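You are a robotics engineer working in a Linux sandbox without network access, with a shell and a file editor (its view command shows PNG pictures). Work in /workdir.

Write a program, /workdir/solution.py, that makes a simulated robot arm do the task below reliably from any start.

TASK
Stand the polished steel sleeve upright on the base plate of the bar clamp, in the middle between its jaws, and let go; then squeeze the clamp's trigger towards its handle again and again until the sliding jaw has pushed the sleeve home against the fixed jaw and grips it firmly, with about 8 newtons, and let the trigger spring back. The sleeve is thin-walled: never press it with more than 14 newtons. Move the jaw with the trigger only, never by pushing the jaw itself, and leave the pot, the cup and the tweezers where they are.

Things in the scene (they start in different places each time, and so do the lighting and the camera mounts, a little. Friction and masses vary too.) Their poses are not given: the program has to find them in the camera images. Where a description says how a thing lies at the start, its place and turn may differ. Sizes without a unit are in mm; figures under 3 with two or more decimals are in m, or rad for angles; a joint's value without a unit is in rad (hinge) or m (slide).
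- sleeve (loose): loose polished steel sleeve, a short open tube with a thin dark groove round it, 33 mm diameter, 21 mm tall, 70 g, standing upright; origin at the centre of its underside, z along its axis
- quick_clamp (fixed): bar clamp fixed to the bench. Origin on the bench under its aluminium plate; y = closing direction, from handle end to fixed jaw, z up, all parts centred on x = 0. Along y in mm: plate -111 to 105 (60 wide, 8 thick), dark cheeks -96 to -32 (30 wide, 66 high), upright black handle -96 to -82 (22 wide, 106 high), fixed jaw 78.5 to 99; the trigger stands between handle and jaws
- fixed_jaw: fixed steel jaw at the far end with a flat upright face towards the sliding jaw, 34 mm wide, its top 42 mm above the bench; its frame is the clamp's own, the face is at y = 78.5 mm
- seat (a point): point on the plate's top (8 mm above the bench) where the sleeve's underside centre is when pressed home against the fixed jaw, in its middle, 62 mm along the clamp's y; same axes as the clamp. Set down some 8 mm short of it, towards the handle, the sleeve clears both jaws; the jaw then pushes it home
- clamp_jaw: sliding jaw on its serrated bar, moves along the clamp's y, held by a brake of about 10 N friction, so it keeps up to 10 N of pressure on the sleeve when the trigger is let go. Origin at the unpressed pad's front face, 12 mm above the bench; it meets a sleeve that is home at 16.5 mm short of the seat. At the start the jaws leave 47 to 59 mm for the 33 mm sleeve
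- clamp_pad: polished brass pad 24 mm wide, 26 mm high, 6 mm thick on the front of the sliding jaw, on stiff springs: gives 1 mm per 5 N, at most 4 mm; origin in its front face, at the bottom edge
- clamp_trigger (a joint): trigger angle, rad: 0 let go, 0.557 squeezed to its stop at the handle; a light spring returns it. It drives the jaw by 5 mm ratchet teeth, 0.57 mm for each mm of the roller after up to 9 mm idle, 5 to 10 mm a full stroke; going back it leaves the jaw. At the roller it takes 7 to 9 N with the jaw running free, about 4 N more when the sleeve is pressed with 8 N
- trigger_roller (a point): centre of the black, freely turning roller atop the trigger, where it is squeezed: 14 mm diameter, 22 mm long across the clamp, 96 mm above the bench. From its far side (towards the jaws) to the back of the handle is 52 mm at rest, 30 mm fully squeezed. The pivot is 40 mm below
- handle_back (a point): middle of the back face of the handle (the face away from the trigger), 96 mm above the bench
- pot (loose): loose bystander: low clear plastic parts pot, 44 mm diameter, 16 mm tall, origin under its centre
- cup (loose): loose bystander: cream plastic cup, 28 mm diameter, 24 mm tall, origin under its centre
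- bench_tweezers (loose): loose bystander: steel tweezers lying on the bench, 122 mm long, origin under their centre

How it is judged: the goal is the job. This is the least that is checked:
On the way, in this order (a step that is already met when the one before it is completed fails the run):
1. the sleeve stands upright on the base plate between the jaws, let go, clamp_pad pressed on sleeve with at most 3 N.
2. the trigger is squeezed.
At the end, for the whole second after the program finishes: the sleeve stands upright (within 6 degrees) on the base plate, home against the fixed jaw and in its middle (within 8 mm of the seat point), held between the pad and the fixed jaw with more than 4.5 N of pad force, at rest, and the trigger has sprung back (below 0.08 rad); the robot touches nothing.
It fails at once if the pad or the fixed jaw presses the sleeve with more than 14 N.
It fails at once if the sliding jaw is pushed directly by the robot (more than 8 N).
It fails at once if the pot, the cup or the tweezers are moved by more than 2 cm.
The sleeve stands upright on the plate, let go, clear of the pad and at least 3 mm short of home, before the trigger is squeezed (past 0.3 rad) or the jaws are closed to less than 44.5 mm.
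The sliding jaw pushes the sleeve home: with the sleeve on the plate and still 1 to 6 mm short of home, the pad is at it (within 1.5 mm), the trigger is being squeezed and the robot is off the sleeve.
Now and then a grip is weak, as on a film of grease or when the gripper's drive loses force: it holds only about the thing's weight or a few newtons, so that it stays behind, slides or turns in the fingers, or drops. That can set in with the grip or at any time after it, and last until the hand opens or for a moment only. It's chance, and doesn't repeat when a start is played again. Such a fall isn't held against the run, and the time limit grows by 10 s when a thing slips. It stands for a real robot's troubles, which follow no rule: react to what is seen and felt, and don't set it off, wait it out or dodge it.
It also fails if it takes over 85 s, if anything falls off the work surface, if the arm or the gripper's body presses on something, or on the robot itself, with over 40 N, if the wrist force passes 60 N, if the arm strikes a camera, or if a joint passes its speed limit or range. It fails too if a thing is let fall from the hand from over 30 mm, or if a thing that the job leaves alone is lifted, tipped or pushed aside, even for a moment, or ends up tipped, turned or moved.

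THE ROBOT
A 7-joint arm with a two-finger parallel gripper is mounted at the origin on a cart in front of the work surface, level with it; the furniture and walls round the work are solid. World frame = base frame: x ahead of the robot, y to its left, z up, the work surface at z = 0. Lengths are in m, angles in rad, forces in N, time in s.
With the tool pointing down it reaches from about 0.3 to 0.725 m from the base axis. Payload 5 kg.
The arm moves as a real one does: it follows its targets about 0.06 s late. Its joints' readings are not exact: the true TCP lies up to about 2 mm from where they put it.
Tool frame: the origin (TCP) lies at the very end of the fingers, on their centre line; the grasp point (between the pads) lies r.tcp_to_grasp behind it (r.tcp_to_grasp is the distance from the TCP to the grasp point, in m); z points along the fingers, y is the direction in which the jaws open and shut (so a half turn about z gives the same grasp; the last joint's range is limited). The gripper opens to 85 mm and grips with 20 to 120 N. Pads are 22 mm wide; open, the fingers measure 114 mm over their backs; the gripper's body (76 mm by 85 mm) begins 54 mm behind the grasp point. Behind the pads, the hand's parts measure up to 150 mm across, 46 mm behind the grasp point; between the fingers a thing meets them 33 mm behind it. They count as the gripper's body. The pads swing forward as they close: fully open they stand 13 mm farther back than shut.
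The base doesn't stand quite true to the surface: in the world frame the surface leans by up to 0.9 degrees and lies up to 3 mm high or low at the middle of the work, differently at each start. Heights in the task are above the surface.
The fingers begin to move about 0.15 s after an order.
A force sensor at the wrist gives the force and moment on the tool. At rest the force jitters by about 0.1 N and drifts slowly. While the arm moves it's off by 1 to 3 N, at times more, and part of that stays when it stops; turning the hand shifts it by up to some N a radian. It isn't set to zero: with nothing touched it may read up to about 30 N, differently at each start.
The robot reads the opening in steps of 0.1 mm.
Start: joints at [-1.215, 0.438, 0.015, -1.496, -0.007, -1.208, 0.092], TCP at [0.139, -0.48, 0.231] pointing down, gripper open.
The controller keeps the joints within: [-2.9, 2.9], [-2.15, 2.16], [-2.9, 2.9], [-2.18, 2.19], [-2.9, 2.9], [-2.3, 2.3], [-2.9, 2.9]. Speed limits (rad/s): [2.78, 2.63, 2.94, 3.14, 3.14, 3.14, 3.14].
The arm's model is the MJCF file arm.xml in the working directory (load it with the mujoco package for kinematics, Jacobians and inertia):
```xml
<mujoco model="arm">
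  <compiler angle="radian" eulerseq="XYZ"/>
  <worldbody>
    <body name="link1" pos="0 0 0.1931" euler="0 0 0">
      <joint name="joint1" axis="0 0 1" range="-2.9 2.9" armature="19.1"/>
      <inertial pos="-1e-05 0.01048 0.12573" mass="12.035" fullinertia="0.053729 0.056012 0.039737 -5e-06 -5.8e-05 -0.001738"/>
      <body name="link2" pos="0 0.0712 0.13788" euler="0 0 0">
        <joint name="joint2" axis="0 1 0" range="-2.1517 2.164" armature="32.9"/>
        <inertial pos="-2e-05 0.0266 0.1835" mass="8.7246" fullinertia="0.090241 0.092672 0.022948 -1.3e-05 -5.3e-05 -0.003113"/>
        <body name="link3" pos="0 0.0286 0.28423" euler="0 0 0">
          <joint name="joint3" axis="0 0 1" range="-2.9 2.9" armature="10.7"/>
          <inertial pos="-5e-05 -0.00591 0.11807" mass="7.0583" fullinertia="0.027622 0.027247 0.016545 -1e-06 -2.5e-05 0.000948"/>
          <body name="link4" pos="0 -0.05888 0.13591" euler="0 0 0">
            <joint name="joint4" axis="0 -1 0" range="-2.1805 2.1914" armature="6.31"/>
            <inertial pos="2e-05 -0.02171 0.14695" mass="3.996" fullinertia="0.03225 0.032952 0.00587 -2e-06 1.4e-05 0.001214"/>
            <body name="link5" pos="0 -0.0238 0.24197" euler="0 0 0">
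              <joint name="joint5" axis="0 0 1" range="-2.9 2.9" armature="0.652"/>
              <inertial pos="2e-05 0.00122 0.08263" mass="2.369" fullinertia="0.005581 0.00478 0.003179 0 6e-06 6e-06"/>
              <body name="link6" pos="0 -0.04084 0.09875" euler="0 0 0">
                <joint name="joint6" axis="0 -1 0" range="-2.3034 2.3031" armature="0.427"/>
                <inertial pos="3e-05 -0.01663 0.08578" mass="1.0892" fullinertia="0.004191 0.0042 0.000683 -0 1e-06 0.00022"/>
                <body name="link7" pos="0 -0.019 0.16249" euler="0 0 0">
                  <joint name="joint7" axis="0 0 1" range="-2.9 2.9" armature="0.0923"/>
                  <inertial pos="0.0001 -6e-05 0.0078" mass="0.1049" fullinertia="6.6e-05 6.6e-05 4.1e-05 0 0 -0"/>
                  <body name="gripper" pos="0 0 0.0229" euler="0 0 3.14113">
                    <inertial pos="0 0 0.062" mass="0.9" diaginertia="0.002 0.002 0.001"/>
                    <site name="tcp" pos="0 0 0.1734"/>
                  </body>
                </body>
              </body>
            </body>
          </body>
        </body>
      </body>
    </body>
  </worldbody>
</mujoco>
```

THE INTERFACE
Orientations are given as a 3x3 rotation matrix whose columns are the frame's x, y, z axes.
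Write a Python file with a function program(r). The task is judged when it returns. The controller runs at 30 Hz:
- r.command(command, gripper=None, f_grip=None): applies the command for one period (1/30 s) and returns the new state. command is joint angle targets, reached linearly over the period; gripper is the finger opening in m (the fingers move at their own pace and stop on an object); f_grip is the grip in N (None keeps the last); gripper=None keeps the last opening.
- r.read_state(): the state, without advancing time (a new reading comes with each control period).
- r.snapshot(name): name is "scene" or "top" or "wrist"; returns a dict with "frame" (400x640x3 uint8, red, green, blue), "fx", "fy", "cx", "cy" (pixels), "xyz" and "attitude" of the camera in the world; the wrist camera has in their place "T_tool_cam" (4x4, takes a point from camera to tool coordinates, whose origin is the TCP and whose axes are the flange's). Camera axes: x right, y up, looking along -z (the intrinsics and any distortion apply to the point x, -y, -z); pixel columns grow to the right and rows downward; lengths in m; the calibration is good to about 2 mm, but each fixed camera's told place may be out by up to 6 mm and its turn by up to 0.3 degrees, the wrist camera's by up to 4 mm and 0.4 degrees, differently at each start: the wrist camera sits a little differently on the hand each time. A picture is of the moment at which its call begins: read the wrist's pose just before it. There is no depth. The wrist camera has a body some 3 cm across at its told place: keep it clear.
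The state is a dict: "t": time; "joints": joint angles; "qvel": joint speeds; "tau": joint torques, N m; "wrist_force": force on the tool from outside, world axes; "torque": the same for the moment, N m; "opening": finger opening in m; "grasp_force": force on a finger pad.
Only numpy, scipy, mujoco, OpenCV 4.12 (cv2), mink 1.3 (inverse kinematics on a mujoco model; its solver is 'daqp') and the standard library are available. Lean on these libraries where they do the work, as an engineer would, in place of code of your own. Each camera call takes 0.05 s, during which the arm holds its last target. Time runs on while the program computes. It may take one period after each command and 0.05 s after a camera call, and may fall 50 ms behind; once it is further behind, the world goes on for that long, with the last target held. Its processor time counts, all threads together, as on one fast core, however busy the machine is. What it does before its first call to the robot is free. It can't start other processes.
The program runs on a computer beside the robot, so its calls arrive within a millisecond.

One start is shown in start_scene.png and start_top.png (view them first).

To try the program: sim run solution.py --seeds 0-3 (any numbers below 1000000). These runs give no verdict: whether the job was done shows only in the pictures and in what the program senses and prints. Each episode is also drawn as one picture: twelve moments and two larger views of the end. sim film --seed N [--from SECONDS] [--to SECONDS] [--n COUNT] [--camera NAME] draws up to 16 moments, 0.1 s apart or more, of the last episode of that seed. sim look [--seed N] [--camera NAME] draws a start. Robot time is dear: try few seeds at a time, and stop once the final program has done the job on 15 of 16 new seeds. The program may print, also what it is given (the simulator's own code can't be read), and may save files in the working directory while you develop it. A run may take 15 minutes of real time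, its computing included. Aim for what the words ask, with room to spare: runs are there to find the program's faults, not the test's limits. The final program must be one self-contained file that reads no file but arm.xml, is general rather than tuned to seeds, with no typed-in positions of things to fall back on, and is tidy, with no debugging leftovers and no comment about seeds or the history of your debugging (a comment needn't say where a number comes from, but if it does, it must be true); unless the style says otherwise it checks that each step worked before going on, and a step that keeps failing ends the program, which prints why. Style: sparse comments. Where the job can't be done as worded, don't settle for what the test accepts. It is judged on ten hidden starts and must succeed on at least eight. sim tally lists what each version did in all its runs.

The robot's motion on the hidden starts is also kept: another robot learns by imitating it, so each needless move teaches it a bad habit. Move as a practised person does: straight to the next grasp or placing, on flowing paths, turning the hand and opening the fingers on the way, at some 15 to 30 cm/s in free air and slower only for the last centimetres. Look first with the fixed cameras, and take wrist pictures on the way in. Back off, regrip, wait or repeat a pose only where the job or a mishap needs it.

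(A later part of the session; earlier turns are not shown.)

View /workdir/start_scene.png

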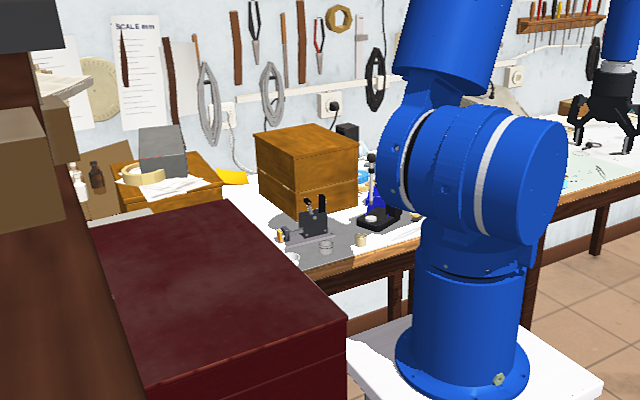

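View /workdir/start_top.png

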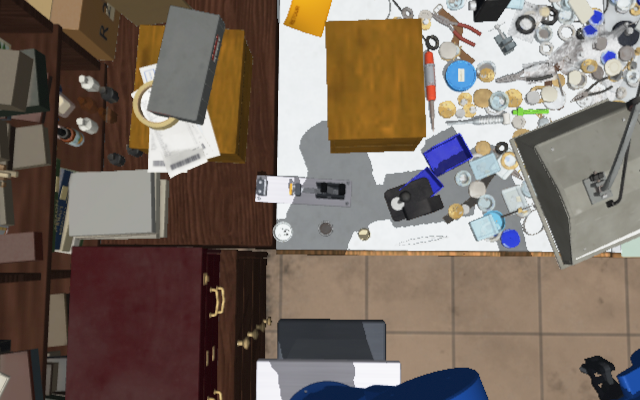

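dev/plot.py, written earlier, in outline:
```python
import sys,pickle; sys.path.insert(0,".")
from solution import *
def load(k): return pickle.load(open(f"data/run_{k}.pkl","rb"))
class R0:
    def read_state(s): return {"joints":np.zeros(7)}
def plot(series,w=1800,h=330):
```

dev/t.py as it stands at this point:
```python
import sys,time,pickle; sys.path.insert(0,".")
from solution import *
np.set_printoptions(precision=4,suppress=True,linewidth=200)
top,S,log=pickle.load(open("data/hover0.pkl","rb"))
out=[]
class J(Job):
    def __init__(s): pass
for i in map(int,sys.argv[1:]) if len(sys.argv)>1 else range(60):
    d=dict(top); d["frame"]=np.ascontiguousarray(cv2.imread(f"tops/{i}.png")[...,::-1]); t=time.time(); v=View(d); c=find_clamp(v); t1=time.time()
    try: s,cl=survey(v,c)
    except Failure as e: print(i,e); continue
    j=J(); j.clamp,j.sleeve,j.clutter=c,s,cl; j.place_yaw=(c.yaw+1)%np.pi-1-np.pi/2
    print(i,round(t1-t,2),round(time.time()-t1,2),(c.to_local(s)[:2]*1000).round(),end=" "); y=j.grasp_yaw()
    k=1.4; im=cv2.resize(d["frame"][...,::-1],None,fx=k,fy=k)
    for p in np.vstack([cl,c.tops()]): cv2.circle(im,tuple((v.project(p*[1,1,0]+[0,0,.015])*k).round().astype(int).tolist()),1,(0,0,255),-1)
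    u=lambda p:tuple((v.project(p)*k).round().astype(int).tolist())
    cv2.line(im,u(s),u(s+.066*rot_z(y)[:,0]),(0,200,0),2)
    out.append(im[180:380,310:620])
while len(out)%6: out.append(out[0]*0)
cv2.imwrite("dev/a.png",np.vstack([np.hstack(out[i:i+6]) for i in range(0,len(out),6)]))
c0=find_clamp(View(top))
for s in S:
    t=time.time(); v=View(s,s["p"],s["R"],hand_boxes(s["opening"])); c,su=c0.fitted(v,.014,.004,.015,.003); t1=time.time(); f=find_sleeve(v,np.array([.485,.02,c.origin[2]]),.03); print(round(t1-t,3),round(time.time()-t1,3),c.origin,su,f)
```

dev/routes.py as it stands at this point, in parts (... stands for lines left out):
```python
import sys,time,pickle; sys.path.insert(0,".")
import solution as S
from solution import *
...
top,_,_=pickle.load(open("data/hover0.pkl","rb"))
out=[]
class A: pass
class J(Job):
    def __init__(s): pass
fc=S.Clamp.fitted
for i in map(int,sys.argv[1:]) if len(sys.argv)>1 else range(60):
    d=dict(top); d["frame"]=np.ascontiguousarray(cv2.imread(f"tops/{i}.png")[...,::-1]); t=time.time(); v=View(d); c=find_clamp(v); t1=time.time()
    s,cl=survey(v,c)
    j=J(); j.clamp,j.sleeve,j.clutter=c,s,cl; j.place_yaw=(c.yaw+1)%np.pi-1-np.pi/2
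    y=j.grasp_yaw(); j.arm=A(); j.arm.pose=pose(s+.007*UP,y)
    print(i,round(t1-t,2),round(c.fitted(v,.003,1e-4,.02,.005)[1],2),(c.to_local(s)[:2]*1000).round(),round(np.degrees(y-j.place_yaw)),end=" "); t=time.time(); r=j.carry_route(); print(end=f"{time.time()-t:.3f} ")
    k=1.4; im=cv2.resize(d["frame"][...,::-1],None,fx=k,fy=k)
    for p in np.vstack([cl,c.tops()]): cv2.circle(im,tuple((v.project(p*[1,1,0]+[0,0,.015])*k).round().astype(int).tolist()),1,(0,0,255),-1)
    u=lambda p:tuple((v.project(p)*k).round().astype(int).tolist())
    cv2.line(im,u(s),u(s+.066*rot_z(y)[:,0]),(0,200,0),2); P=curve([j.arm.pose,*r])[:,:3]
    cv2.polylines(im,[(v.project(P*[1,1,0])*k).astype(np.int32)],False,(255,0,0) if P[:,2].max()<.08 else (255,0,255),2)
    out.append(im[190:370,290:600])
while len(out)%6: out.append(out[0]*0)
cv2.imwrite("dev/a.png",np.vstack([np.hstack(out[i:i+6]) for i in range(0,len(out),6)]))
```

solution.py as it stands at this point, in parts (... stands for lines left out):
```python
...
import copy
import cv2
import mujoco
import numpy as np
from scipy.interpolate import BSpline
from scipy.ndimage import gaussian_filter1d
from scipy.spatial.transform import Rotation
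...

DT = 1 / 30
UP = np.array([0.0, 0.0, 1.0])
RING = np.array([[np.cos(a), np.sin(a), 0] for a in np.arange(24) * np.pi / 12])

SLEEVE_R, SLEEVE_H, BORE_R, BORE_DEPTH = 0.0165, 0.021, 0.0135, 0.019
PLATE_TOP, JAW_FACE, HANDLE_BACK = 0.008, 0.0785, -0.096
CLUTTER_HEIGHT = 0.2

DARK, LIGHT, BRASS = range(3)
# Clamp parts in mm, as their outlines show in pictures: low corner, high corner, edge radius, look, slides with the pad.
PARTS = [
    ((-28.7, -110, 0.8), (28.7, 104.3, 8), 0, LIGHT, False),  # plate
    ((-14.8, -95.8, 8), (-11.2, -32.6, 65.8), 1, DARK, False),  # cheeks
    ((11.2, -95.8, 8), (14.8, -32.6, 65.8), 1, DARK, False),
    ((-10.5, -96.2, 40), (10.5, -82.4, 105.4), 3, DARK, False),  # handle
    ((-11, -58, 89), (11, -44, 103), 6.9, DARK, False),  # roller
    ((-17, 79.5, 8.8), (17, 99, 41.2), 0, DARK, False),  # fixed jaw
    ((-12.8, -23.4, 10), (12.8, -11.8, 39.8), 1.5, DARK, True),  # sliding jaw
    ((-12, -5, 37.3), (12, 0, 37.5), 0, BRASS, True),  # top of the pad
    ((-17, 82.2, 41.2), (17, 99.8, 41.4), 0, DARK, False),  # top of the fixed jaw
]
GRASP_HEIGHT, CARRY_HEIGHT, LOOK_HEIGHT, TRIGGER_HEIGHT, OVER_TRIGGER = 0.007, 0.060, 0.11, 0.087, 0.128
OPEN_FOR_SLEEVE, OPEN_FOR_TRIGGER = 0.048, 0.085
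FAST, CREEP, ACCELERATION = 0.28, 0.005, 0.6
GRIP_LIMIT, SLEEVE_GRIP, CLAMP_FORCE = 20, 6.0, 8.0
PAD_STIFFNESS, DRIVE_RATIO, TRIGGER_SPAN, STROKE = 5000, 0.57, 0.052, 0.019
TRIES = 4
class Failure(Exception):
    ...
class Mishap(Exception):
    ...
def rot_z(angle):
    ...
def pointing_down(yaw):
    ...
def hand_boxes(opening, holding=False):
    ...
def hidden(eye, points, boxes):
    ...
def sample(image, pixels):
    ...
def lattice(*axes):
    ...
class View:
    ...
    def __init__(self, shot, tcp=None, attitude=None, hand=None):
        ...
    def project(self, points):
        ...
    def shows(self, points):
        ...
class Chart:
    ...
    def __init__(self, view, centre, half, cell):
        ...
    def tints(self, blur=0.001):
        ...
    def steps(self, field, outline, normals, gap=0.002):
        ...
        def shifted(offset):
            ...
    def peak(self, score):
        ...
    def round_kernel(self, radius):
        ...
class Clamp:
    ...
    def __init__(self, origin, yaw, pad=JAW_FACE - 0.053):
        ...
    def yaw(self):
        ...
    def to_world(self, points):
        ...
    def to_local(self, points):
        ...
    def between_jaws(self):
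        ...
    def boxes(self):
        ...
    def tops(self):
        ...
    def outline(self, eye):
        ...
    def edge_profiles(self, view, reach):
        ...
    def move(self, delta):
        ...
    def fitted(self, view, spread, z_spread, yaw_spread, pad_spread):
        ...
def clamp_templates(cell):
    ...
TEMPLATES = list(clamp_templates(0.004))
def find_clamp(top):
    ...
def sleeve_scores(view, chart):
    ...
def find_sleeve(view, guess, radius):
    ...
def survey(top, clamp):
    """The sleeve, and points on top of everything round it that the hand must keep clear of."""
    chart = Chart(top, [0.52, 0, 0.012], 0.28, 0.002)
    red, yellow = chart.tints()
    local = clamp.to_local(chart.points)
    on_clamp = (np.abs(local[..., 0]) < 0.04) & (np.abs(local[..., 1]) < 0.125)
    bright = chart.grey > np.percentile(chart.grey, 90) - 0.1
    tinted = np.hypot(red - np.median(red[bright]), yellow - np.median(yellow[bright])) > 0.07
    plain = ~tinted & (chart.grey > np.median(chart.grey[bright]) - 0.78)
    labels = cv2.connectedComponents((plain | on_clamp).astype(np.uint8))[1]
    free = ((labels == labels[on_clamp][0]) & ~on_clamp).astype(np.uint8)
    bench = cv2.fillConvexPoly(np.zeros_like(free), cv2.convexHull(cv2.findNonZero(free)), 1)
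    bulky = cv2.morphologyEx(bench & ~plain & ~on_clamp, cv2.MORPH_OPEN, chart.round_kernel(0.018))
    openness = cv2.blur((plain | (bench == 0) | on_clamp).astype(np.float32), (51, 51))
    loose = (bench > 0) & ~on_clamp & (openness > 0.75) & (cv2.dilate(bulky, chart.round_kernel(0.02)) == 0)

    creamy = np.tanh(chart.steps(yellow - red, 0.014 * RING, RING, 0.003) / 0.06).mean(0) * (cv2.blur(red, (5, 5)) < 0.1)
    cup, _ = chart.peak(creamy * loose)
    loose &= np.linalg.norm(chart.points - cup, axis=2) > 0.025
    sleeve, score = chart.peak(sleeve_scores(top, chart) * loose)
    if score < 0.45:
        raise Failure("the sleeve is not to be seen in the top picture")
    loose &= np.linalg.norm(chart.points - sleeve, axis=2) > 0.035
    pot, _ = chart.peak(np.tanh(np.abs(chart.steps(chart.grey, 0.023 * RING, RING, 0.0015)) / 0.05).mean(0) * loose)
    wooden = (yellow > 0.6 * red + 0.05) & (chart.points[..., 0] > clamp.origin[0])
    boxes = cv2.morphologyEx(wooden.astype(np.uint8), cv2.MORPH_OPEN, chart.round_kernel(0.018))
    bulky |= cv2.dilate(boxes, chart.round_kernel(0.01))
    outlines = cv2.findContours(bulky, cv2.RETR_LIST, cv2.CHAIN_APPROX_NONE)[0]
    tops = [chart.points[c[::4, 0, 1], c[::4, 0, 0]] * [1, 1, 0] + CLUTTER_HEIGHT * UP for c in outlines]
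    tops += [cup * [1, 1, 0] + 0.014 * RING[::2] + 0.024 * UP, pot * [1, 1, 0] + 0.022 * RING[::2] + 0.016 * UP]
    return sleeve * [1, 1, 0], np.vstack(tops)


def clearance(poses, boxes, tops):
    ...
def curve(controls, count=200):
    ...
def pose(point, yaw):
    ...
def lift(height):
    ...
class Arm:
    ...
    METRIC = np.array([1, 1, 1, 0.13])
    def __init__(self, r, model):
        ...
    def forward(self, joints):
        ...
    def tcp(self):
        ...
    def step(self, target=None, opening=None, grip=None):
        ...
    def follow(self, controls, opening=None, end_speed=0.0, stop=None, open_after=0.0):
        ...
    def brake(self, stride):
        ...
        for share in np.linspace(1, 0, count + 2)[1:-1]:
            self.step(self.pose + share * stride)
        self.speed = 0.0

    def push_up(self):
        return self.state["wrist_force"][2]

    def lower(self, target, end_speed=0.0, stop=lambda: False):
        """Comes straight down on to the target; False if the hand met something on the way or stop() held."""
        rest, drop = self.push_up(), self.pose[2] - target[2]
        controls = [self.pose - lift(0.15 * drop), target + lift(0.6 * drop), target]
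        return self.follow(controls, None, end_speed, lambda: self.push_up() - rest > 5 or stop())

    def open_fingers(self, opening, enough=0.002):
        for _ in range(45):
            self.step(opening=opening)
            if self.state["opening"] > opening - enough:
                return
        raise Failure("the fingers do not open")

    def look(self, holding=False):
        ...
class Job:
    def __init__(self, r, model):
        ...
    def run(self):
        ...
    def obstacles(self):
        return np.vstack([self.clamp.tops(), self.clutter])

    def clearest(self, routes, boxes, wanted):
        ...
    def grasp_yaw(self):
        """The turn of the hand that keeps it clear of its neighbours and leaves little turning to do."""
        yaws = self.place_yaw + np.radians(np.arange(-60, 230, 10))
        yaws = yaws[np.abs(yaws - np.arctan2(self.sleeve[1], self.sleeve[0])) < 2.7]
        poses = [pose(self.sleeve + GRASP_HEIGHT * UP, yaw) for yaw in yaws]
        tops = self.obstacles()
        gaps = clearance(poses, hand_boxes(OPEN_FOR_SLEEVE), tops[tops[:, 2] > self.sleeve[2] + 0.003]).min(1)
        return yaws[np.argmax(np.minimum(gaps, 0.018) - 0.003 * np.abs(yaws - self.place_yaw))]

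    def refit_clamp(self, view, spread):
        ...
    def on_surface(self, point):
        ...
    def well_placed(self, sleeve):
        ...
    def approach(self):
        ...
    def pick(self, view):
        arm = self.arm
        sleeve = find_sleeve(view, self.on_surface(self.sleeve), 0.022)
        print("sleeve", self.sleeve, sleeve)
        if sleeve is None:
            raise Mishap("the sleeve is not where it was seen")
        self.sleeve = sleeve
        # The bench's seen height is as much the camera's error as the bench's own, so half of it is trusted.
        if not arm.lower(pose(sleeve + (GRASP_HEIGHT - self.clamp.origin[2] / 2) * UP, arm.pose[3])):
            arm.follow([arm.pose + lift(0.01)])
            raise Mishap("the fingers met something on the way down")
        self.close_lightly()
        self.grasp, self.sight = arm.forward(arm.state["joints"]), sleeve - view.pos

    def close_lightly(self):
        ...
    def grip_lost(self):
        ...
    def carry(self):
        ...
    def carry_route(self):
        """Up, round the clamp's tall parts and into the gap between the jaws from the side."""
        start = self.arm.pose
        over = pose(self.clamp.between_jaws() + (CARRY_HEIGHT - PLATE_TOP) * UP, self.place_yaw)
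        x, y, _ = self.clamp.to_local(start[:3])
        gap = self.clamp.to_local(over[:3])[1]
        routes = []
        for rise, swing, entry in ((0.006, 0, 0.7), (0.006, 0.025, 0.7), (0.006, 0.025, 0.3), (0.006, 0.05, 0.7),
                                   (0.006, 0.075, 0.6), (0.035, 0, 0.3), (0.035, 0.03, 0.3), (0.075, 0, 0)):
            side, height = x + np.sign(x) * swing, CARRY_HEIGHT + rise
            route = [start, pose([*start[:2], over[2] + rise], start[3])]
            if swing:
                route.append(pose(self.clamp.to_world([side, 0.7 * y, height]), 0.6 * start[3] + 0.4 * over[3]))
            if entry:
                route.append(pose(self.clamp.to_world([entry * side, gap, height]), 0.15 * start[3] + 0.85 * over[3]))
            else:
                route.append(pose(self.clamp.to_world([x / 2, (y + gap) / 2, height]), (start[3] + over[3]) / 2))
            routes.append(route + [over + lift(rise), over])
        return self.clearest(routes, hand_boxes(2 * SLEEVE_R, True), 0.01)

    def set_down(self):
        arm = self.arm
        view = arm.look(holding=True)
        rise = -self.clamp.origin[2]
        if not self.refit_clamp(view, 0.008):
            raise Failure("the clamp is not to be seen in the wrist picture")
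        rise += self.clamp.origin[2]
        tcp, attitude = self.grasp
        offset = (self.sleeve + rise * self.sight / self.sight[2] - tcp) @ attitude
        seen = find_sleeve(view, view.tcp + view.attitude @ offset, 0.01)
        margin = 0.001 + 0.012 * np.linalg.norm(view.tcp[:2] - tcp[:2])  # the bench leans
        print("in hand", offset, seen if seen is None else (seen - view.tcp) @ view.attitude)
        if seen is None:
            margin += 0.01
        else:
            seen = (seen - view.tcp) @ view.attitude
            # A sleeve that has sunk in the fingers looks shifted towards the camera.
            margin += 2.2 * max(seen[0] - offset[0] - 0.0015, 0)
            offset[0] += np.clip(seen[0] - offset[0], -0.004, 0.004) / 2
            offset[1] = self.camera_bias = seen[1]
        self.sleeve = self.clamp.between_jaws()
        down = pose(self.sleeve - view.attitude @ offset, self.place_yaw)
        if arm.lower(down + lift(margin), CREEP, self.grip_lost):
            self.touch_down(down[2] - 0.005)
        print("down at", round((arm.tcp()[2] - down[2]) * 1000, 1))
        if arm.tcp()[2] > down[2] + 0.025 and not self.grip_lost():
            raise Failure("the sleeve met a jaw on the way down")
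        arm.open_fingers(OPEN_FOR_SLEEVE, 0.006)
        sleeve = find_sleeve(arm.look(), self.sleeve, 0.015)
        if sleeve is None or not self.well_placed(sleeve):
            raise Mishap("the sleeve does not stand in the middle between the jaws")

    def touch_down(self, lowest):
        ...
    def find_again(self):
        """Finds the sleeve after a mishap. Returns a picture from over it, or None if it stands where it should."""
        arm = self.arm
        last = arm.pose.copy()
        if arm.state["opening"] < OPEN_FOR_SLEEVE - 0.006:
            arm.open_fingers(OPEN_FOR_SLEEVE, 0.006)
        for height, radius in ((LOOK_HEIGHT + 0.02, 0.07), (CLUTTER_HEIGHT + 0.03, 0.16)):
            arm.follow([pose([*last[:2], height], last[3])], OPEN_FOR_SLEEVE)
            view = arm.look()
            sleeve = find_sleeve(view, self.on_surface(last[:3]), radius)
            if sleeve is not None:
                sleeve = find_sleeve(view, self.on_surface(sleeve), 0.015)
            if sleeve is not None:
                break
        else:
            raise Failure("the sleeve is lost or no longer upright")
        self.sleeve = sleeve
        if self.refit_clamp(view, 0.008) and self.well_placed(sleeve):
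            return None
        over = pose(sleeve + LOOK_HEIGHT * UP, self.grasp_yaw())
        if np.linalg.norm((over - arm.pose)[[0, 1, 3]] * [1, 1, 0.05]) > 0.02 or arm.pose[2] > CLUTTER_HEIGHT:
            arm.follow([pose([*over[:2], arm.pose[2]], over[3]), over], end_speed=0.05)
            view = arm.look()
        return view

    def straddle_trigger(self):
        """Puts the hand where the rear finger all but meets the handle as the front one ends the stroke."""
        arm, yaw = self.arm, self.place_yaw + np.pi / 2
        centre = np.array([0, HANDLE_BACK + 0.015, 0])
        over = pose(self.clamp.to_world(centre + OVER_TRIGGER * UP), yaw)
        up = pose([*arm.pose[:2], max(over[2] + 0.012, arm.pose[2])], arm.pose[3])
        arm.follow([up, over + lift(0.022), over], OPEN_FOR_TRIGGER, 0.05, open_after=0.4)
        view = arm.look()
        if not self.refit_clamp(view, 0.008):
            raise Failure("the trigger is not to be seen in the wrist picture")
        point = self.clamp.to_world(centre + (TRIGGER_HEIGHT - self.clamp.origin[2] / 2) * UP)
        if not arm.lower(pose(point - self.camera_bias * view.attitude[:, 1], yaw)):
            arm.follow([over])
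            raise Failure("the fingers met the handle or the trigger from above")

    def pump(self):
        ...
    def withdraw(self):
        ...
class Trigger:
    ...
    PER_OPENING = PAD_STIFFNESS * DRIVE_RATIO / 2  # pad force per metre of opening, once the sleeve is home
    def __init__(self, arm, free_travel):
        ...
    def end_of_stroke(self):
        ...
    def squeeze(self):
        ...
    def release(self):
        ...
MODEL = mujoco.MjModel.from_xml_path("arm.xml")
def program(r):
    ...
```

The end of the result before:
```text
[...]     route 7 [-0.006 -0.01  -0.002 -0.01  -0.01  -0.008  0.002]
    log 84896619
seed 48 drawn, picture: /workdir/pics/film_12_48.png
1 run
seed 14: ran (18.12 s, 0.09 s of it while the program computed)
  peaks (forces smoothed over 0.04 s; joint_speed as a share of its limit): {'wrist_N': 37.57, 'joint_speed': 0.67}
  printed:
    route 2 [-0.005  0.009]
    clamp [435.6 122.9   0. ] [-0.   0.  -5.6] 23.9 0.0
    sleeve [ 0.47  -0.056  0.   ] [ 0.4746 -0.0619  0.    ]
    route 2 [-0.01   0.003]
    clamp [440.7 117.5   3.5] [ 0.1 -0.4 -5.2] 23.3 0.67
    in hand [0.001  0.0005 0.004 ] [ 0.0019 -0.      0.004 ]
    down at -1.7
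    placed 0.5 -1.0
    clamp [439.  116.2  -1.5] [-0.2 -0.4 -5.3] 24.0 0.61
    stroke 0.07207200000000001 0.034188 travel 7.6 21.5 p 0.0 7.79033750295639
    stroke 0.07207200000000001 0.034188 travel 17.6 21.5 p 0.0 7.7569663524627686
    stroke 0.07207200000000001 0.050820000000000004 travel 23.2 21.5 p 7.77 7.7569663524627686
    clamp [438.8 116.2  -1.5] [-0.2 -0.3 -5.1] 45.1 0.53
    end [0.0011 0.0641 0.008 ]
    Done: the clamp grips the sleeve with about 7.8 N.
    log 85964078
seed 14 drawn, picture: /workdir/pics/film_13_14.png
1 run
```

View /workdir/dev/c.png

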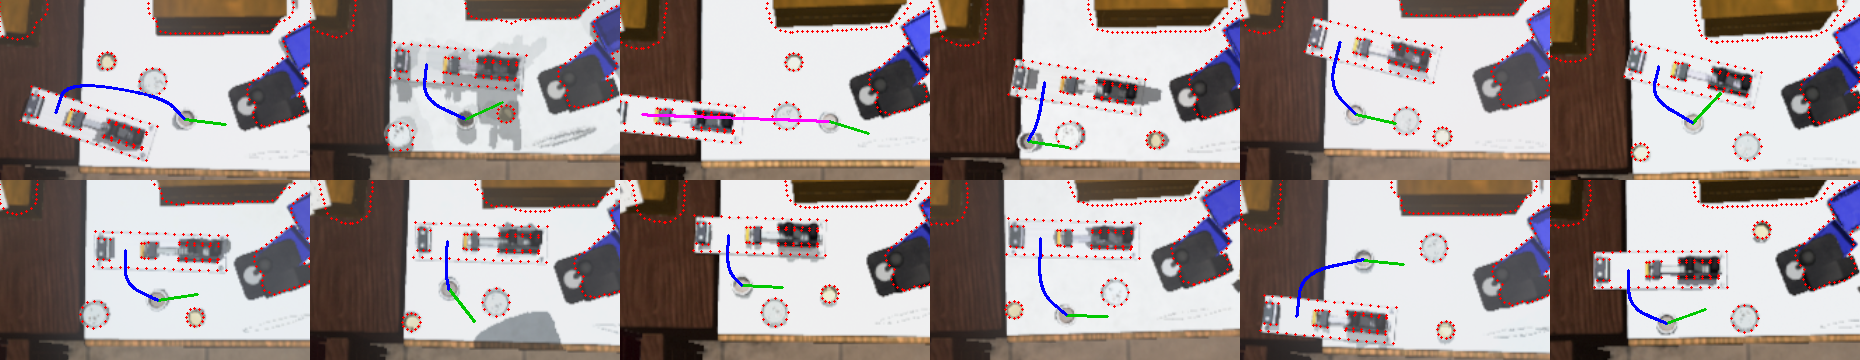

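```bash
cd /workdir; python - <<'E'
import sys; sys.path.insert(0,"dev")
from plot import *
np.set_printoptions(suppress=True,precision=4)
for k in (85053388,86970515,84896619):
  log,shots=load(k); t,p,pc,F,o,oc,gf=arrays(log)
  for i in range(len(t)-4,len(t)): R=ARM.forward(log[i][0]["joints"])[1]; print(round(t[i],2),p[i],np.arctan2(R[1,0],R[0,0]).round(2),(F[i]-F[-6]).round(1),(log[i][0]["torque"]-log[-6][0]["torque"]).round(2))
  print()
log,shots=load(85964078); t,p,pc,F,o,oc,gf=arrays(log)
for i in range(6,len(t)):
    if np.linalg.norm(F[i]-np.median(F[max(i-12,0):i],0))>9 and t[i]<12: R=ARM.forward(log[i][0]["joints"])[1]; print(round(t[i],2),p[i],np.arctan2(R[1,0],R[0,0]).round(2),(F[i]-np.median(F[i-12:i],0)).round(1),(log[i][0]["torque"]-log[i-8][0]["torque"]).round(2),o[i])
E
sim film --seed 32 --from 5.4 --to 6.1 --n 4 --camera top
```

View /workdir/pics/film_11_32.png

```text
5.72 [0.4833 0.1822 0.1311] -1.57 [ 0.5 -0.2  0.7] [ 0.02 -0.04 -0.02]
5.75 [0.4828 0.1875 0.1284] -1.58 [-4.1 -2.2  7.1] [-0.43  0.52 -0.14]
5.78 [0.4804 0.191  0.1241] -1.59 [-23.6 -12.   19.7] [-1.5   2.46 -0.34]
5.82 [0.4773 0.1935 0.1184] -1.6 [-41.5 -18.6  25.8] [-2.26  4.48 -0.51]

5.88 [0.4695 0.1973 0.1248] -1.7 [-2.3  0.5 -1. ] [-0.03  0.09  0.01]
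5.91 [0.4694 0.2033 0.1198] -1.7 [-2.3  0.1 -1.4] [-0.02  0.07  0.  ]
5.94 [0.4696 0.2086 0.1141] -1.69 [-1.8  0.4 -2.2] [0.01 0.04 0.  ]
5.98 [0.4685 0.2121 0.1077] -1.69 [-40.9 -16.3  25.9] [-2.13  3.7  -0.77]

5.45 [0.5067 0.14   0.0926] -1.73 [ 0.1 -0.4  0.6] [-0.01  0.01  0.  ]
5.48 [0.5044 0.1489 0.0928] -1.73 [ 0.2 -1.  -0.4] [ 0.    0.02 -0.  ]
5.52 [0.5022 0.1576 0.0931] -1.72 [-0.8 -0.   1.2] [ 0.01  0.01 -0.03]
5.55 [0.4999 0.1648 0.0934] -1.73 [ 19.9 -96.1  -3.5] [-12.5   -2.01  -4.77]

5.49 [0.4827 0.1643 0.0661] -1.69 [  3.9 -52.8   6.3] [-5.04 -0.84 -3.17] 0.032076
7.94 [0.4453 0.1698 0.014 ] -1.67 [-2.   1.4 12.3] [0.27 0.39 0.01] 0.032076
7.98 [0.4454 0.1698 0.014 ] -1.67 [-1.5  1.4 11.3] [ 0.28  0.32 -0.01] 0.032076
8.01 [0.4454 0.1697 0.014 ] -1.67 [-1.6  1.5 11.3] [0.28 0.31 0.02] 0.032076
8.04 [0.4454 0.1697 0.014 ] -1.67 [-1.5  1.4 11.2] [ 0.3   0.32 -0.  ] 0.032076
picture: /workdir/pics/part_0_32.png
```

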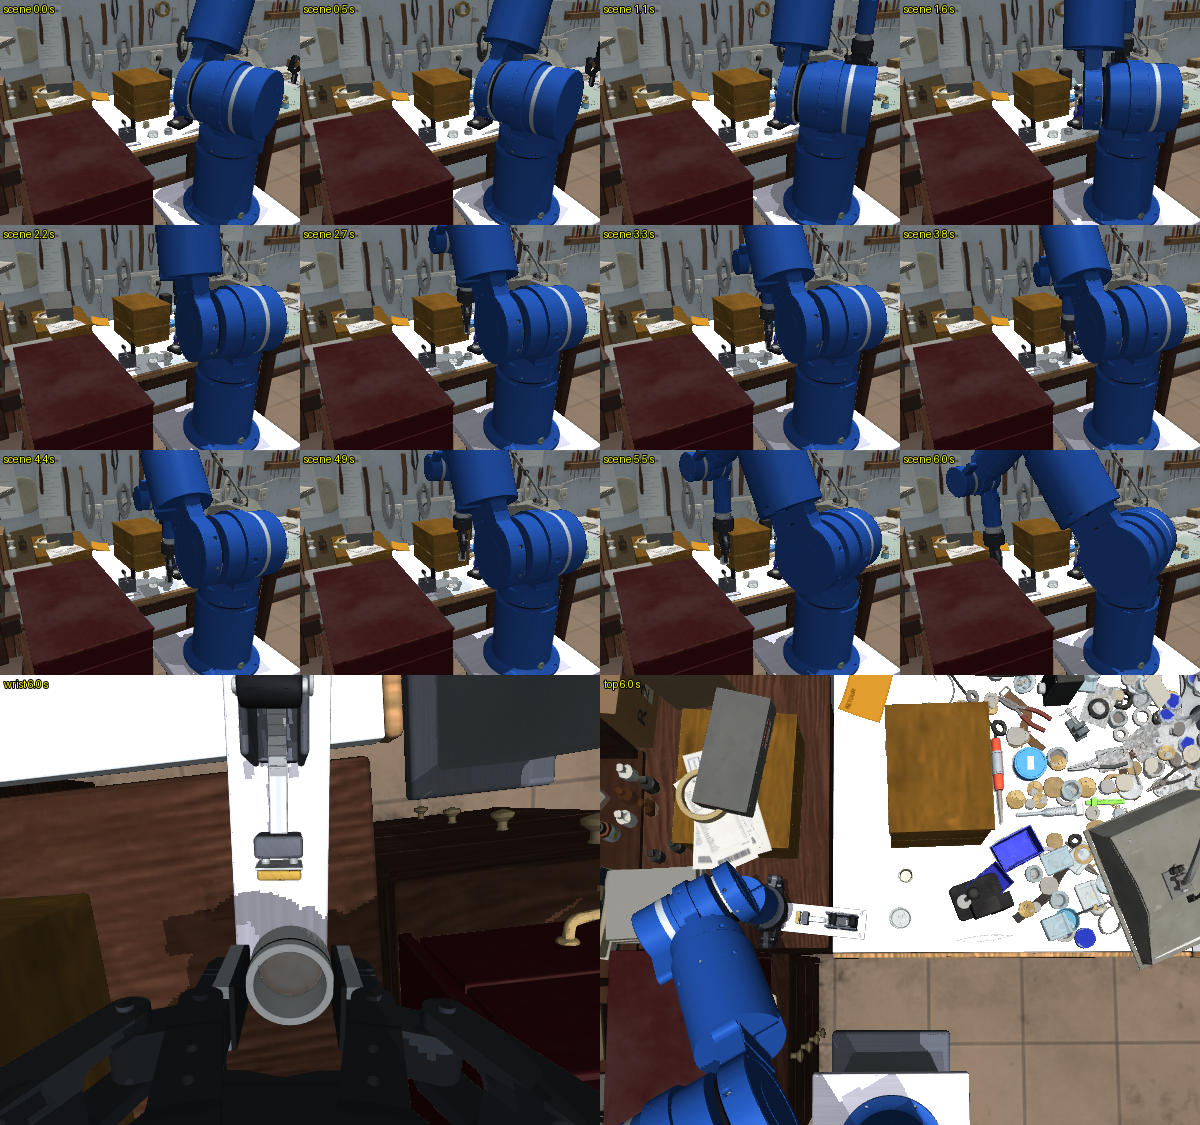

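```bash
cd /workdir; cat > dev/probe_body.py <<'E'

def program(r):
    np.set_printoptions(precision=4,suppress=True)
    a=Arm(r,MODEL)
    def probe(name,d,dist):
        for _ in range(6): a.step()
        F=[a.state["wrist_force"]]; T=[a.state["torque"]]; s=a.pose.copy(); hit=False
        for i in range(int(dist/.0005)):
            a.step(a.pose+.0005*np.r_[d,0]); F.append(a.state["wrist_force"]); T.append(a.state["torque"])
            f=F[-1]-np.median(F[-10:-1],0)
            if np.linalg.norm(f)>3.5: hit=True; break
        print(name,hit,a.tcp(),round(a.pose[3],2),f.round(1),(T[-1]-np.median(T[-10:-1],0)).round(2))
        a.step(a.pose-.003*np.r_[d,0]); a.follow([s])
    Y=-1.62; P=lambda x,y,z,yaw=Y:np.array([x,y,z,yaw])
    a.follow([P(.38,-.2,.23),P(.44,.1,.23),P(.445,.15,.016)],.033)
    probe("+y at x=.445",[0,1,0],.085)
    a.follow([P(.445,.165,.016)])
    a.follow([P(.445,.18,.016)])
    probe("+x y=.18",[1,0,0],.06)
    a.follow([P(.445,.18,.06)])
    probe("+x y=.18 high",[1,0,0],.06)
    a.follow([P(.43,.15,.016)])
    probe("+y at x=.43",[0,1,0],.085)
    a.follow([P(.458,.17,.016)])
    probe("+y at x=.458",[0,1,0],.07)
E
sed '/^def program/,$d' solution.py > dev/probe.py; cat dev/probe_body.py >> dev/probe.py; sim run dev/probe.py --seeds 20
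```

```text
seed 20: ran (36.07 s)
  peaks (forces smoothed over 0.04 s; joint_speed as a share of its limit): {'wrist_N': 6.99, 'joint_speed': 0.28}
  printed:
    +y at x=.445 False [0.4451 0.2341 0.016 ] -1.62 [ 0.1 -0.1 -0. ] [-0.01  0.    0.01]
    +x y=.18 True [0.4974 0.18   0.0159] -1.62 [-8.3 -1.6  1.7] [-0.04  0.28  0.06]
    +x y=.18 high True [0.4907 0.1798 0.0598] -1.62 [-1.7 -0.2 -3.3] [-0.03  0.31 -0.01]
    +y at x=.43 False [0.43   0.2342 0.016 ] -1.62 [-0.2  0.2  0.1] [-0.01  0.    0.01]
    +y at x=.458 False [0.4579 0.2393 0.016 ] -1.62 [0.2 0.  0.3] [-0.   -0.01 -0.  ]
seed 20 drawn, picture: /workdir/pics/film_14_20.png
1 run
```

```bash
cd /workdir; for s in $(seq 60 199); do p=$(sim look --seed $s --camera top | awk '{print $2}'); mv $p tops/$s.png; done
cat > dev/reg.py <<'E'
import sys,pickle; sys.path.insert(0,".")
from solution import *
top,_,_=pickle.load(open("data/hover0.pkl","rb"))
sift=cv2.SIFT_create(); g=lambda f:cv2.cvtColor(f,cv2.COLOR_RGB2GRAY)
m=np.zeros((400,640),np.uint8); m[:255,430:]=255; m[:60,270:430]=255
k0,d0=sift.detectAndCompute(g(top["frame"]),m); out={}
for i in range(200):
    f=np.ascontiguousarray(cv2.imread(f"tops/{i}.png")[...,::-1]); k,d=sift.detectAndCompute(g(f),None)
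    ms=[a for a,b in cv2.BFMatcher().knnMatch(d0,d,2) if a.distance<.75*b.distance]
    A,_=cv2.estimateAffinePartial2D(np.float32([k[a.trainIdx].pt for a in ms]),np.float32([k0[a.queryIdx].pt for a in ms]),ransacReprojThreshold=1.5)
    s=dict(top); s["frame"]=cv2.warpAffine(f,A,(640,400),flags=cv2.INTER_CUBIC,borderMode=cv2.BORDER_REPLICATE); out[i]=s
pickle.dump(out,open("data/tops.pkl","wb"))
E
python dev/reg.py; cat > dev/dist.py <<'E'
import sys,pickle; sys.path.insert(0,".")
from solution import *
np.set_printoptions(precision=3,suppress=True)
T=pickle.load(open("data/tops.pkl","rb")); R=[]
im=np.full((900,1100,3),255,np.uint8); u=lambda p:(int(650-p[1]*2200),int(850-(p[0]-.36)*2200))
cv2.rectangle(im,u((.537,.172)),u((.8,.4)),(0,0,255)); cv2.rectangle(im,u((.611,0)),u((.8,-.2)),(0,0,255)); cv2.circle(im,u((.497,-.145)),20,(0,0,255))
for i,s in T.items():
    v=View(s)
    try: c=find_clamp(v); sl,cl=survey(v,c)
    except Failure as e: print(i,e); continue
    g=c.between_jaws(); h=c.to_world([0,-.081,0]); R.append([i,*g[:2],*h[:2],np.degrees(c.yaw),*sl[:2],c.pad])
    cv2.line(im,u(g),u(h),(200,200,200)); cv2.circle(im,u(g),3,(255,0,0),-1); cv2.circle(im,u(h),3,(0,0,0),-1); cv2.circle(im,u(sl),3,(0,160,0),-1)
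R=np.array(R); print(R.min(0),R.max(0)); print(R[R[:,2]>.122]); print(R[R[:,3]>.562]); print(R[R[:,7]<-.085]); print(R[R[:,6]>.53])
cv2.imwrite("dev/a.png",im)
E
OMP_NUM_THREADS=1 python dev/dist.py
```

View /workdir/dev/a.png

```text
78 the sleeve is not to be seen in the top picture
95 the sleeve is not to be seen in the top picture
[  0.      0.431   0.041   0.434  -0.089 -18.538   0.416  -0.114   0.018] [199.      0.586   0.217   0.568   0.084   1.529   0.55    0.108   0.031]
[[  7.      0.475   0.207   0.468   0.073  -3.145   0.532   0.006   0.028]
 [ 14.      0.448   0.171   0.435   0.039  -5.739   0.476  -0.06    0.024]
 [ 21.      0.485   0.161   0.447   0.031 -16.456   0.48   -0.054   0.03 ]
 [ 32.      0.473   0.217   0.459   0.083  -6.135   0.46   -0.09    0.029]
 [ 42.      0.45    0.165   0.44    0.035  -4.322   0.546   0.058   0.02 ]
 [ 48.      0.463   0.216   0.443   0.084  -8.823   0.496   0.002   0.028]
 [ 53.      0.448   0.2     0.434   0.065  -6.091   0.482  -0.07    0.03 ]
 [ 54.      0.479   0.172   0.442   0.042 -15.864   0.55    0.032   0.03 ]
 [ 60.      0.479   0.187   0.477   0.056  -0.616   0.512  -0.024   0.023]
 [ 84.      0.469   0.211   0.439   0.083 -13.059   0.534   0.052   0.022]
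 [ 92.      0.486   0.148   0.444   0.022 -18.538   0.52    0.012   0.026]
 [123.      0.472   0.192   0.441   0.061 -13.275   0.528   0.032   0.029]
 [134.      0.457   0.13    0.442   0.001  -6.805   0.508  -0.068   0.02 ]
 [145.      0.484   0.185   0.474   0.054  -4.18    0.514  -0.036   0.022]
 [158.      0.484   0.137   0.483   0.006  -0.239   0.466  -0.07    0.02 ]
 [180.      0.481   0.199   0.477   0.064  -1.489   0.46   -0.044   0.028]]
[[ 47.      0.572   0.069   0.565  -0.063  -2.981   0.484   0.032   0.024]
 [ 75.      0.569   0.094   0.566  -0.041  -1.383   0.444  -0.028   0.029]
 [100.      0.568   0.084   0.564  -0.05   -1.789   0.432  -0.044   0.027]
 [154.      0.57    0.059   0.563  -0.076  -2.79    0.484   0.02    0.03 ]
 [159.      0.573   0.073   0.568  -0.058  -2.113   0.48    0.034   0.02 ]
 [165.      0.565   0.062   0.564  -0.074  -0.437   0.468  -0.016   0.03 ]]
[[  5.      0.57    0.106   0.531  -0.017 -17.712   0.418  -0.092   0.019]
 [ 32.      0.473   0.217   0.459   0.083  -6.135   0.46   -0.09    0.029]
 [ 36.      0.564   0.094   0.557  -0.037  -2.838   0.468  -0.094   0.021]
 [ 38.      0.578   0.054   0.556  -0.076  -9.921   0.428  -0.092   0.023]
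 [ 39.      0.547   0.112   0.514  -0.019 -14.14    0.482  -0.09    0.029]
 [ 44.      0.556   0.102   0.527  -0.028 -12.406   0.428  -0.11    0.026]
 [ 45.      0.568   0.089   0.551  -0.042  -7.603   0.458  -0.098   0.023]
 [109.      0.568   0.065   0.546  -0.067  -9.599   0.45   -0.094   0.026]
 [132.      0.537   0.118   0.535  -0.017  -1.025   0.424  -0.114   0.031]
 [136.      0.577   0.079   0.544  -0.047 -14.53    0.432  -0.088   0.02 ]
 [143.      0.57    0.096   0.534  -0.031 -15.989   0.45   -0.092   0.023]
 [148.      0.543   0.1     0.51   -0.029 -14.434   0.434  -0.106   0.025]
 [156.      0.57    0.108   0.558  -0.022  -5.177   0.444  -0.1     0.021]
 [163.      0.581   0.097   0.542  -0.03  -17.091   0.464  -0.092   0.024]]
[[  7.      0.475   0.207   0.468   0.073  -3.145   0.532   0.006   0.028]
 [ 42.      0.45    0.165   0.44    0.035  -4.322   0.546   0.058   0.02 ]
 [ 54.      0.479   0.172   0.442   0.042 -15.864   0.55    0.032   0.03 ]
 [ 61.      0.453   0.118   0.45   -0.013  -1.331   0.542   0.04    0.021]
 [ 84.      0.469   0.211   0.439   0.083 -13.059   0.534   0.052   0.022]]
```

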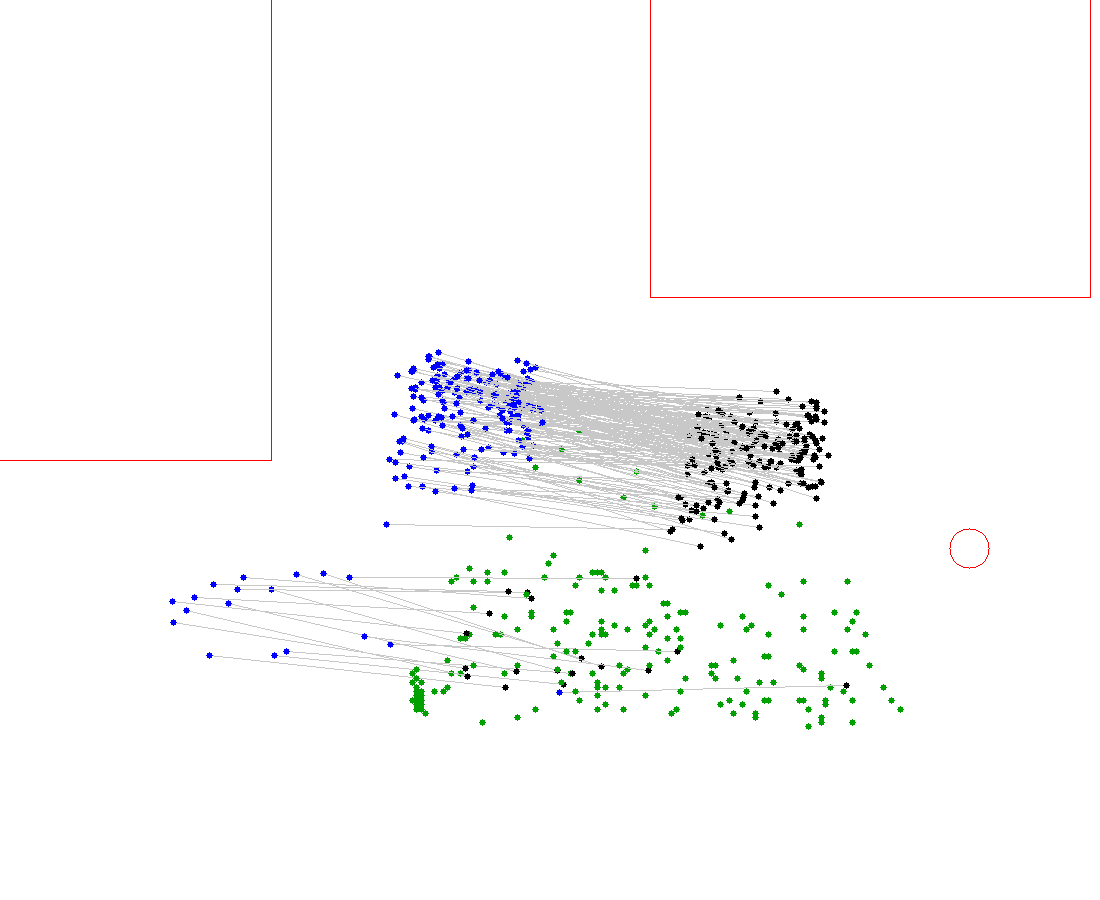

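```bash
cd /workdir; python - <<'E'
exec(open("dev/ed.py").read())
between("    wooden = (yellow","    outlines = cv2.findContours(bulky","")
rep("CLUTTER_HEIGHT = 0.2\n","""CLUTTER_HEIGHT = 0.2
# The furniture at the far left overhangs beyond this corner. The hand's links pass under it only with the TCP low.
OVERHANG_X, OVERHANG_Y, UNDER_OVERHANG = 0.537, 0.172, 0.041
""")
rep("""        return np.vstack([self.clamp.tops(), self.clutter])
""","""        edges = [(OVERHANG_X + a * d, OVERHANG_Y + (1 - a) * d, CLUTTER_HEIGHT) for a in (0, 1) for d in np.arange(0, 0.12, 0.01)]
        return np.vstack([self.clamp.tops(), self.clutter, edges])

    def over(self, point, height, yaw):
        \"\"\"The pose from which to come down to a point: above it, or beside it if it is by the overhang.\"\"\"
        excess = point[0] + 0.08 - OVERHANG_X
        aside = excess if point[1] + 0.035 > OVERHANG_Y and 0 < excess < 0.04 else 0
        return pose(np.r_[point[:2], height] - aside * self.clamp.rot[:, 0] * np.sign(self.clamp.rot[0, 0]), yaw)

    def way_up(self, start, height):
        \"\"\"Control poses from a pose low down to the given height.\"\"\"
        top = self.over(start, height, start[3])
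        if np.allclose(top[:2], start[:2]):
            return [top]
        low = max(UNDER_OVERHANG, start[2] + 0.001)
        return [pose([*start[:2], low], start[3]), pose([*top[:2], low], start[3]), top]

    def way_down(self, target):
        here = self.arm.pose
        drop = here[2] - target[2]
        ways = self.way_up(target, here[2] - 0.4 * drop)
        return [here - lift(0.15 * drop), *ways[::-1], target] if len(ways) == 1 else [*ways[1::-1], target]
""")
between("    def lower(self","    def open_fingers",'''    def lower(self, controls, end_speed=0.0, stop=lambda: False):
        """Follows the controls down; False if the hand met something on the way or stop() held."""
        rest = self.push_up()
        return self.follow(controls, None, end_speed, lambda: self.push_up() - rest > 5 or stop())

''')
rep("if not arm.lower(pose(sleeve + (GRASP_HEIGHT - self.clamp.origin[2] / 2) * UP, arm.pose[3])):","grasp = pose(sleeve + (GRASP_HEIGHT - self.clamp.origin[2] / 2) * UP, arm.pose[3])\n        if not arm.lower(self.way_down(grasp)):")
rep("arm.lower(down + lift(margin), CREEP","arm.lower(self.way_down(down + lift(margin)), CREEP")
rep("arm.lower(pose(point - self.camera_bias * view.attitude[:, 1], yaw))","arm.lower(self.way_down(pose(point - self.camera_bias * view.attitude[:, 1], yaw)))")
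rep("over = pose(self.clamp.between_jaws() + (CARRY_HEIGHT - PLATE_TOP) * UP, self.place_yaw)","over = self.over(self.clamp.between_jaws(), CARRY_HEIGHT + self.clamp.origin[2] / 2, self.place_yaw)")
rep("route = [start, pose([*start[:2], over[2] + rise], start[3])]","route = [start, *self.way_up(start, over[2] + rise)]")
rep("""            else:
                route.append(pose(self.clamp.to_world([x / 2, (y + gap) / 2, height]), (start[3] + over[3]) / 2))
""","""            else:
                route.append(over + 0.5 * (route[-1] - over) + lift(rise / 2))
""")
rep("""        up = pose([*arm.pose[:2], max(over[2] + 0.012, arm.pose[2])], arm.pose[3])
        arm.follow([up, over + lift(0.022), over], OPEN_FOR_TRIGGER, 0.05, open_after=0.4)
""","""        up = self.way_up(arm.pose, max(over[2] + 0.012, arm.pose[2]))
        arm.follow([*up, over + lift(0.022), over], OPEN_FOR_TRIGGER, 0.05, open_after=0.2 + 0.2 * len(up))
""")
rep("arm.follow([pose([*last[:2], height], last[3])], OPEN_FOR_SLEEVE)","arm.follow(self.way_up(arm.pose, height), OPEN_FOR_SLEEVE)")
rep("""        over = pose(sleeve + LOOK_HEIGHT * UP, self.grasp_yaw())
        if np""","""        over = self.over(sleeve, LOOK_HEIGHT, self.grasp_yaw())
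        if np""")
rep("""        tops = self.obstacles()
        gaps = clearance(poses""","""        tops = np.vstack([self.clamp.tops(), self.clutter])
        gaps = clearance(poses""")
save()
E
python - <<'E'
s=open("/workdir/dev/routes.py").read()
s=s.replace('d=dict(top); d["frame"]=np.ascontiguousarray(cv2.imread(f"tops/{i}.png")[...,::-1]);','d=T[i];').replace("out=[]",'out=[]; T=pickle.load(open("data/tops.pkl","rb"))').replace("np.vstack([cl,c.tops()])","j.obstacles()")
open("/workdir/dev/routes.py","w").write(s)
E
OMP_NUM_THREADS=1 python dev/routes.py 7 14 21 32 42 48 53 54 60 84 92 123 134 145 158 180 61 38
python - <<'E'
import sys,pickle; sys.path.insert(0,".")
from solution import *
T=pickle.load(open("data/tops.pkl","rb")); out=[]
for i in (78,95):
    v=View(T[i]); ch=Chart(v,[.52,0,.012],.28,.002); sc=sleeve_scores(v,ch); print(ch.peak(sc*(np.abs(ch.points[...,1])<.13)*(np.abs(ch.points[...,0]-.48)<.08)))
    out.append(cv2.resize(T[i]["frame"][120:290,220:480,::-1],None,fx=3,fy=3))
cv2.imwrite("dev/b.png",np.hstack(out))
E
```

View /workdir/dev/a.png

View /workdir/dev/b.png

```text
7 0.89 0.57 [  68. -144.] 0 route 8 [-0.01 -0.01 -0.01 -0.01 -0.01 -0.01 -0.01 -0.01]
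0.020 14 0.57 0.54 [  51. -176.] -10 route 8 [-0.01  -0.01  -0.01  -0.01  -0.01  -0.01  -0.009  0.003]
0.022 21 0.53 0.55 [  56. -153.] 0 route 8 [-0.01  -0.01  -0.01  -0.01  -0.01  -0.01  -0.01   0.002]
0.031 32 0.6 0.57 [  20. -253.] -10 route 8 [-0.01  -0.01  -0.01  -0.01  -0.01  -0.01  -0.01   0.002]
0.023 42 0.49 0.63 [104. -50.] 0 route 8 [-0.01  -0.01  -0.01  -0.01  -0.01  -0.01  -0.01  -0.001]
0.019 48 0.53 0.63 [  65. -154.] 0 route 8 [-0.01  -0.01  -0.01  -0.01  -0.01  -0.01  -0.01  -0.008]
0.021 53 0.53 0.6 [  62. -211.] -20 route 8 [-0.01  -0.01  -0.01  -0.01  -0.01  -0.01  -0.01   0.002]
0.020 54 0.48 0.55 [107. -61.] 0 route 8 [-0.01  -0.01  -0.01  -0.01  -0.01  -0.01  -0.01  -0.005]
0.020 60 0.49 0.61 [  36. -160.] 0 route 8 [-0.01  -0.01  -0.01  -0.01  -0.01  -0.01  -0.01  -0.004]
0.019 84 0.53 0.57 [ 99. -90.] 30 route 8 [-0.01 -0.01 -0.01 -0.01 -0.01 -0.01 -0.01 -0.01]
0.019 92 0.5 0.59 [ 76. -66.] 90 route 8 [-0.01  -0.01  -0.01  -0.01  -0.01  -0.01  -0.01   0.002]
0.024 123 0.52 0.61 [ 91. -89.] 40 route 8 [-0.01 -0.01 -0.01 -0.01 -0.01 -0.01 -0.01 -0.01]
0.019 134 0.53 0.56 [  74. -141.] 50 route 1 [0.002]
0.010 145 0.76 0.57 [  46. -168.] 0 route 8 [-0.01  -0.01  -0.01  -0.01  -0.01  -0.01  -0.01  -0.005]
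0.027 158 0.56 0.53 [ -17. -157.] -20 route 5 [-0.01  -0.01  -0.01  -0.002  0.002]
0.025 180 0.53 0.64 [ -14. -190.] -40 route 5 [-0.01  -0.01  -0.01  -0.005  0.002]
0.016 61 0.56 0.6 [ 91. -26.] -30 route 1 [0.004]
0.009 38 0.6 0.53 [-123. -119.] 0 route 1 [0.003]
0.007 (array([0.53 , 0.016, 0.012]), 0.36550086736679077)
(array([ 0.458, -0.06 ,  0.012]), 0.4416622221469879)
```

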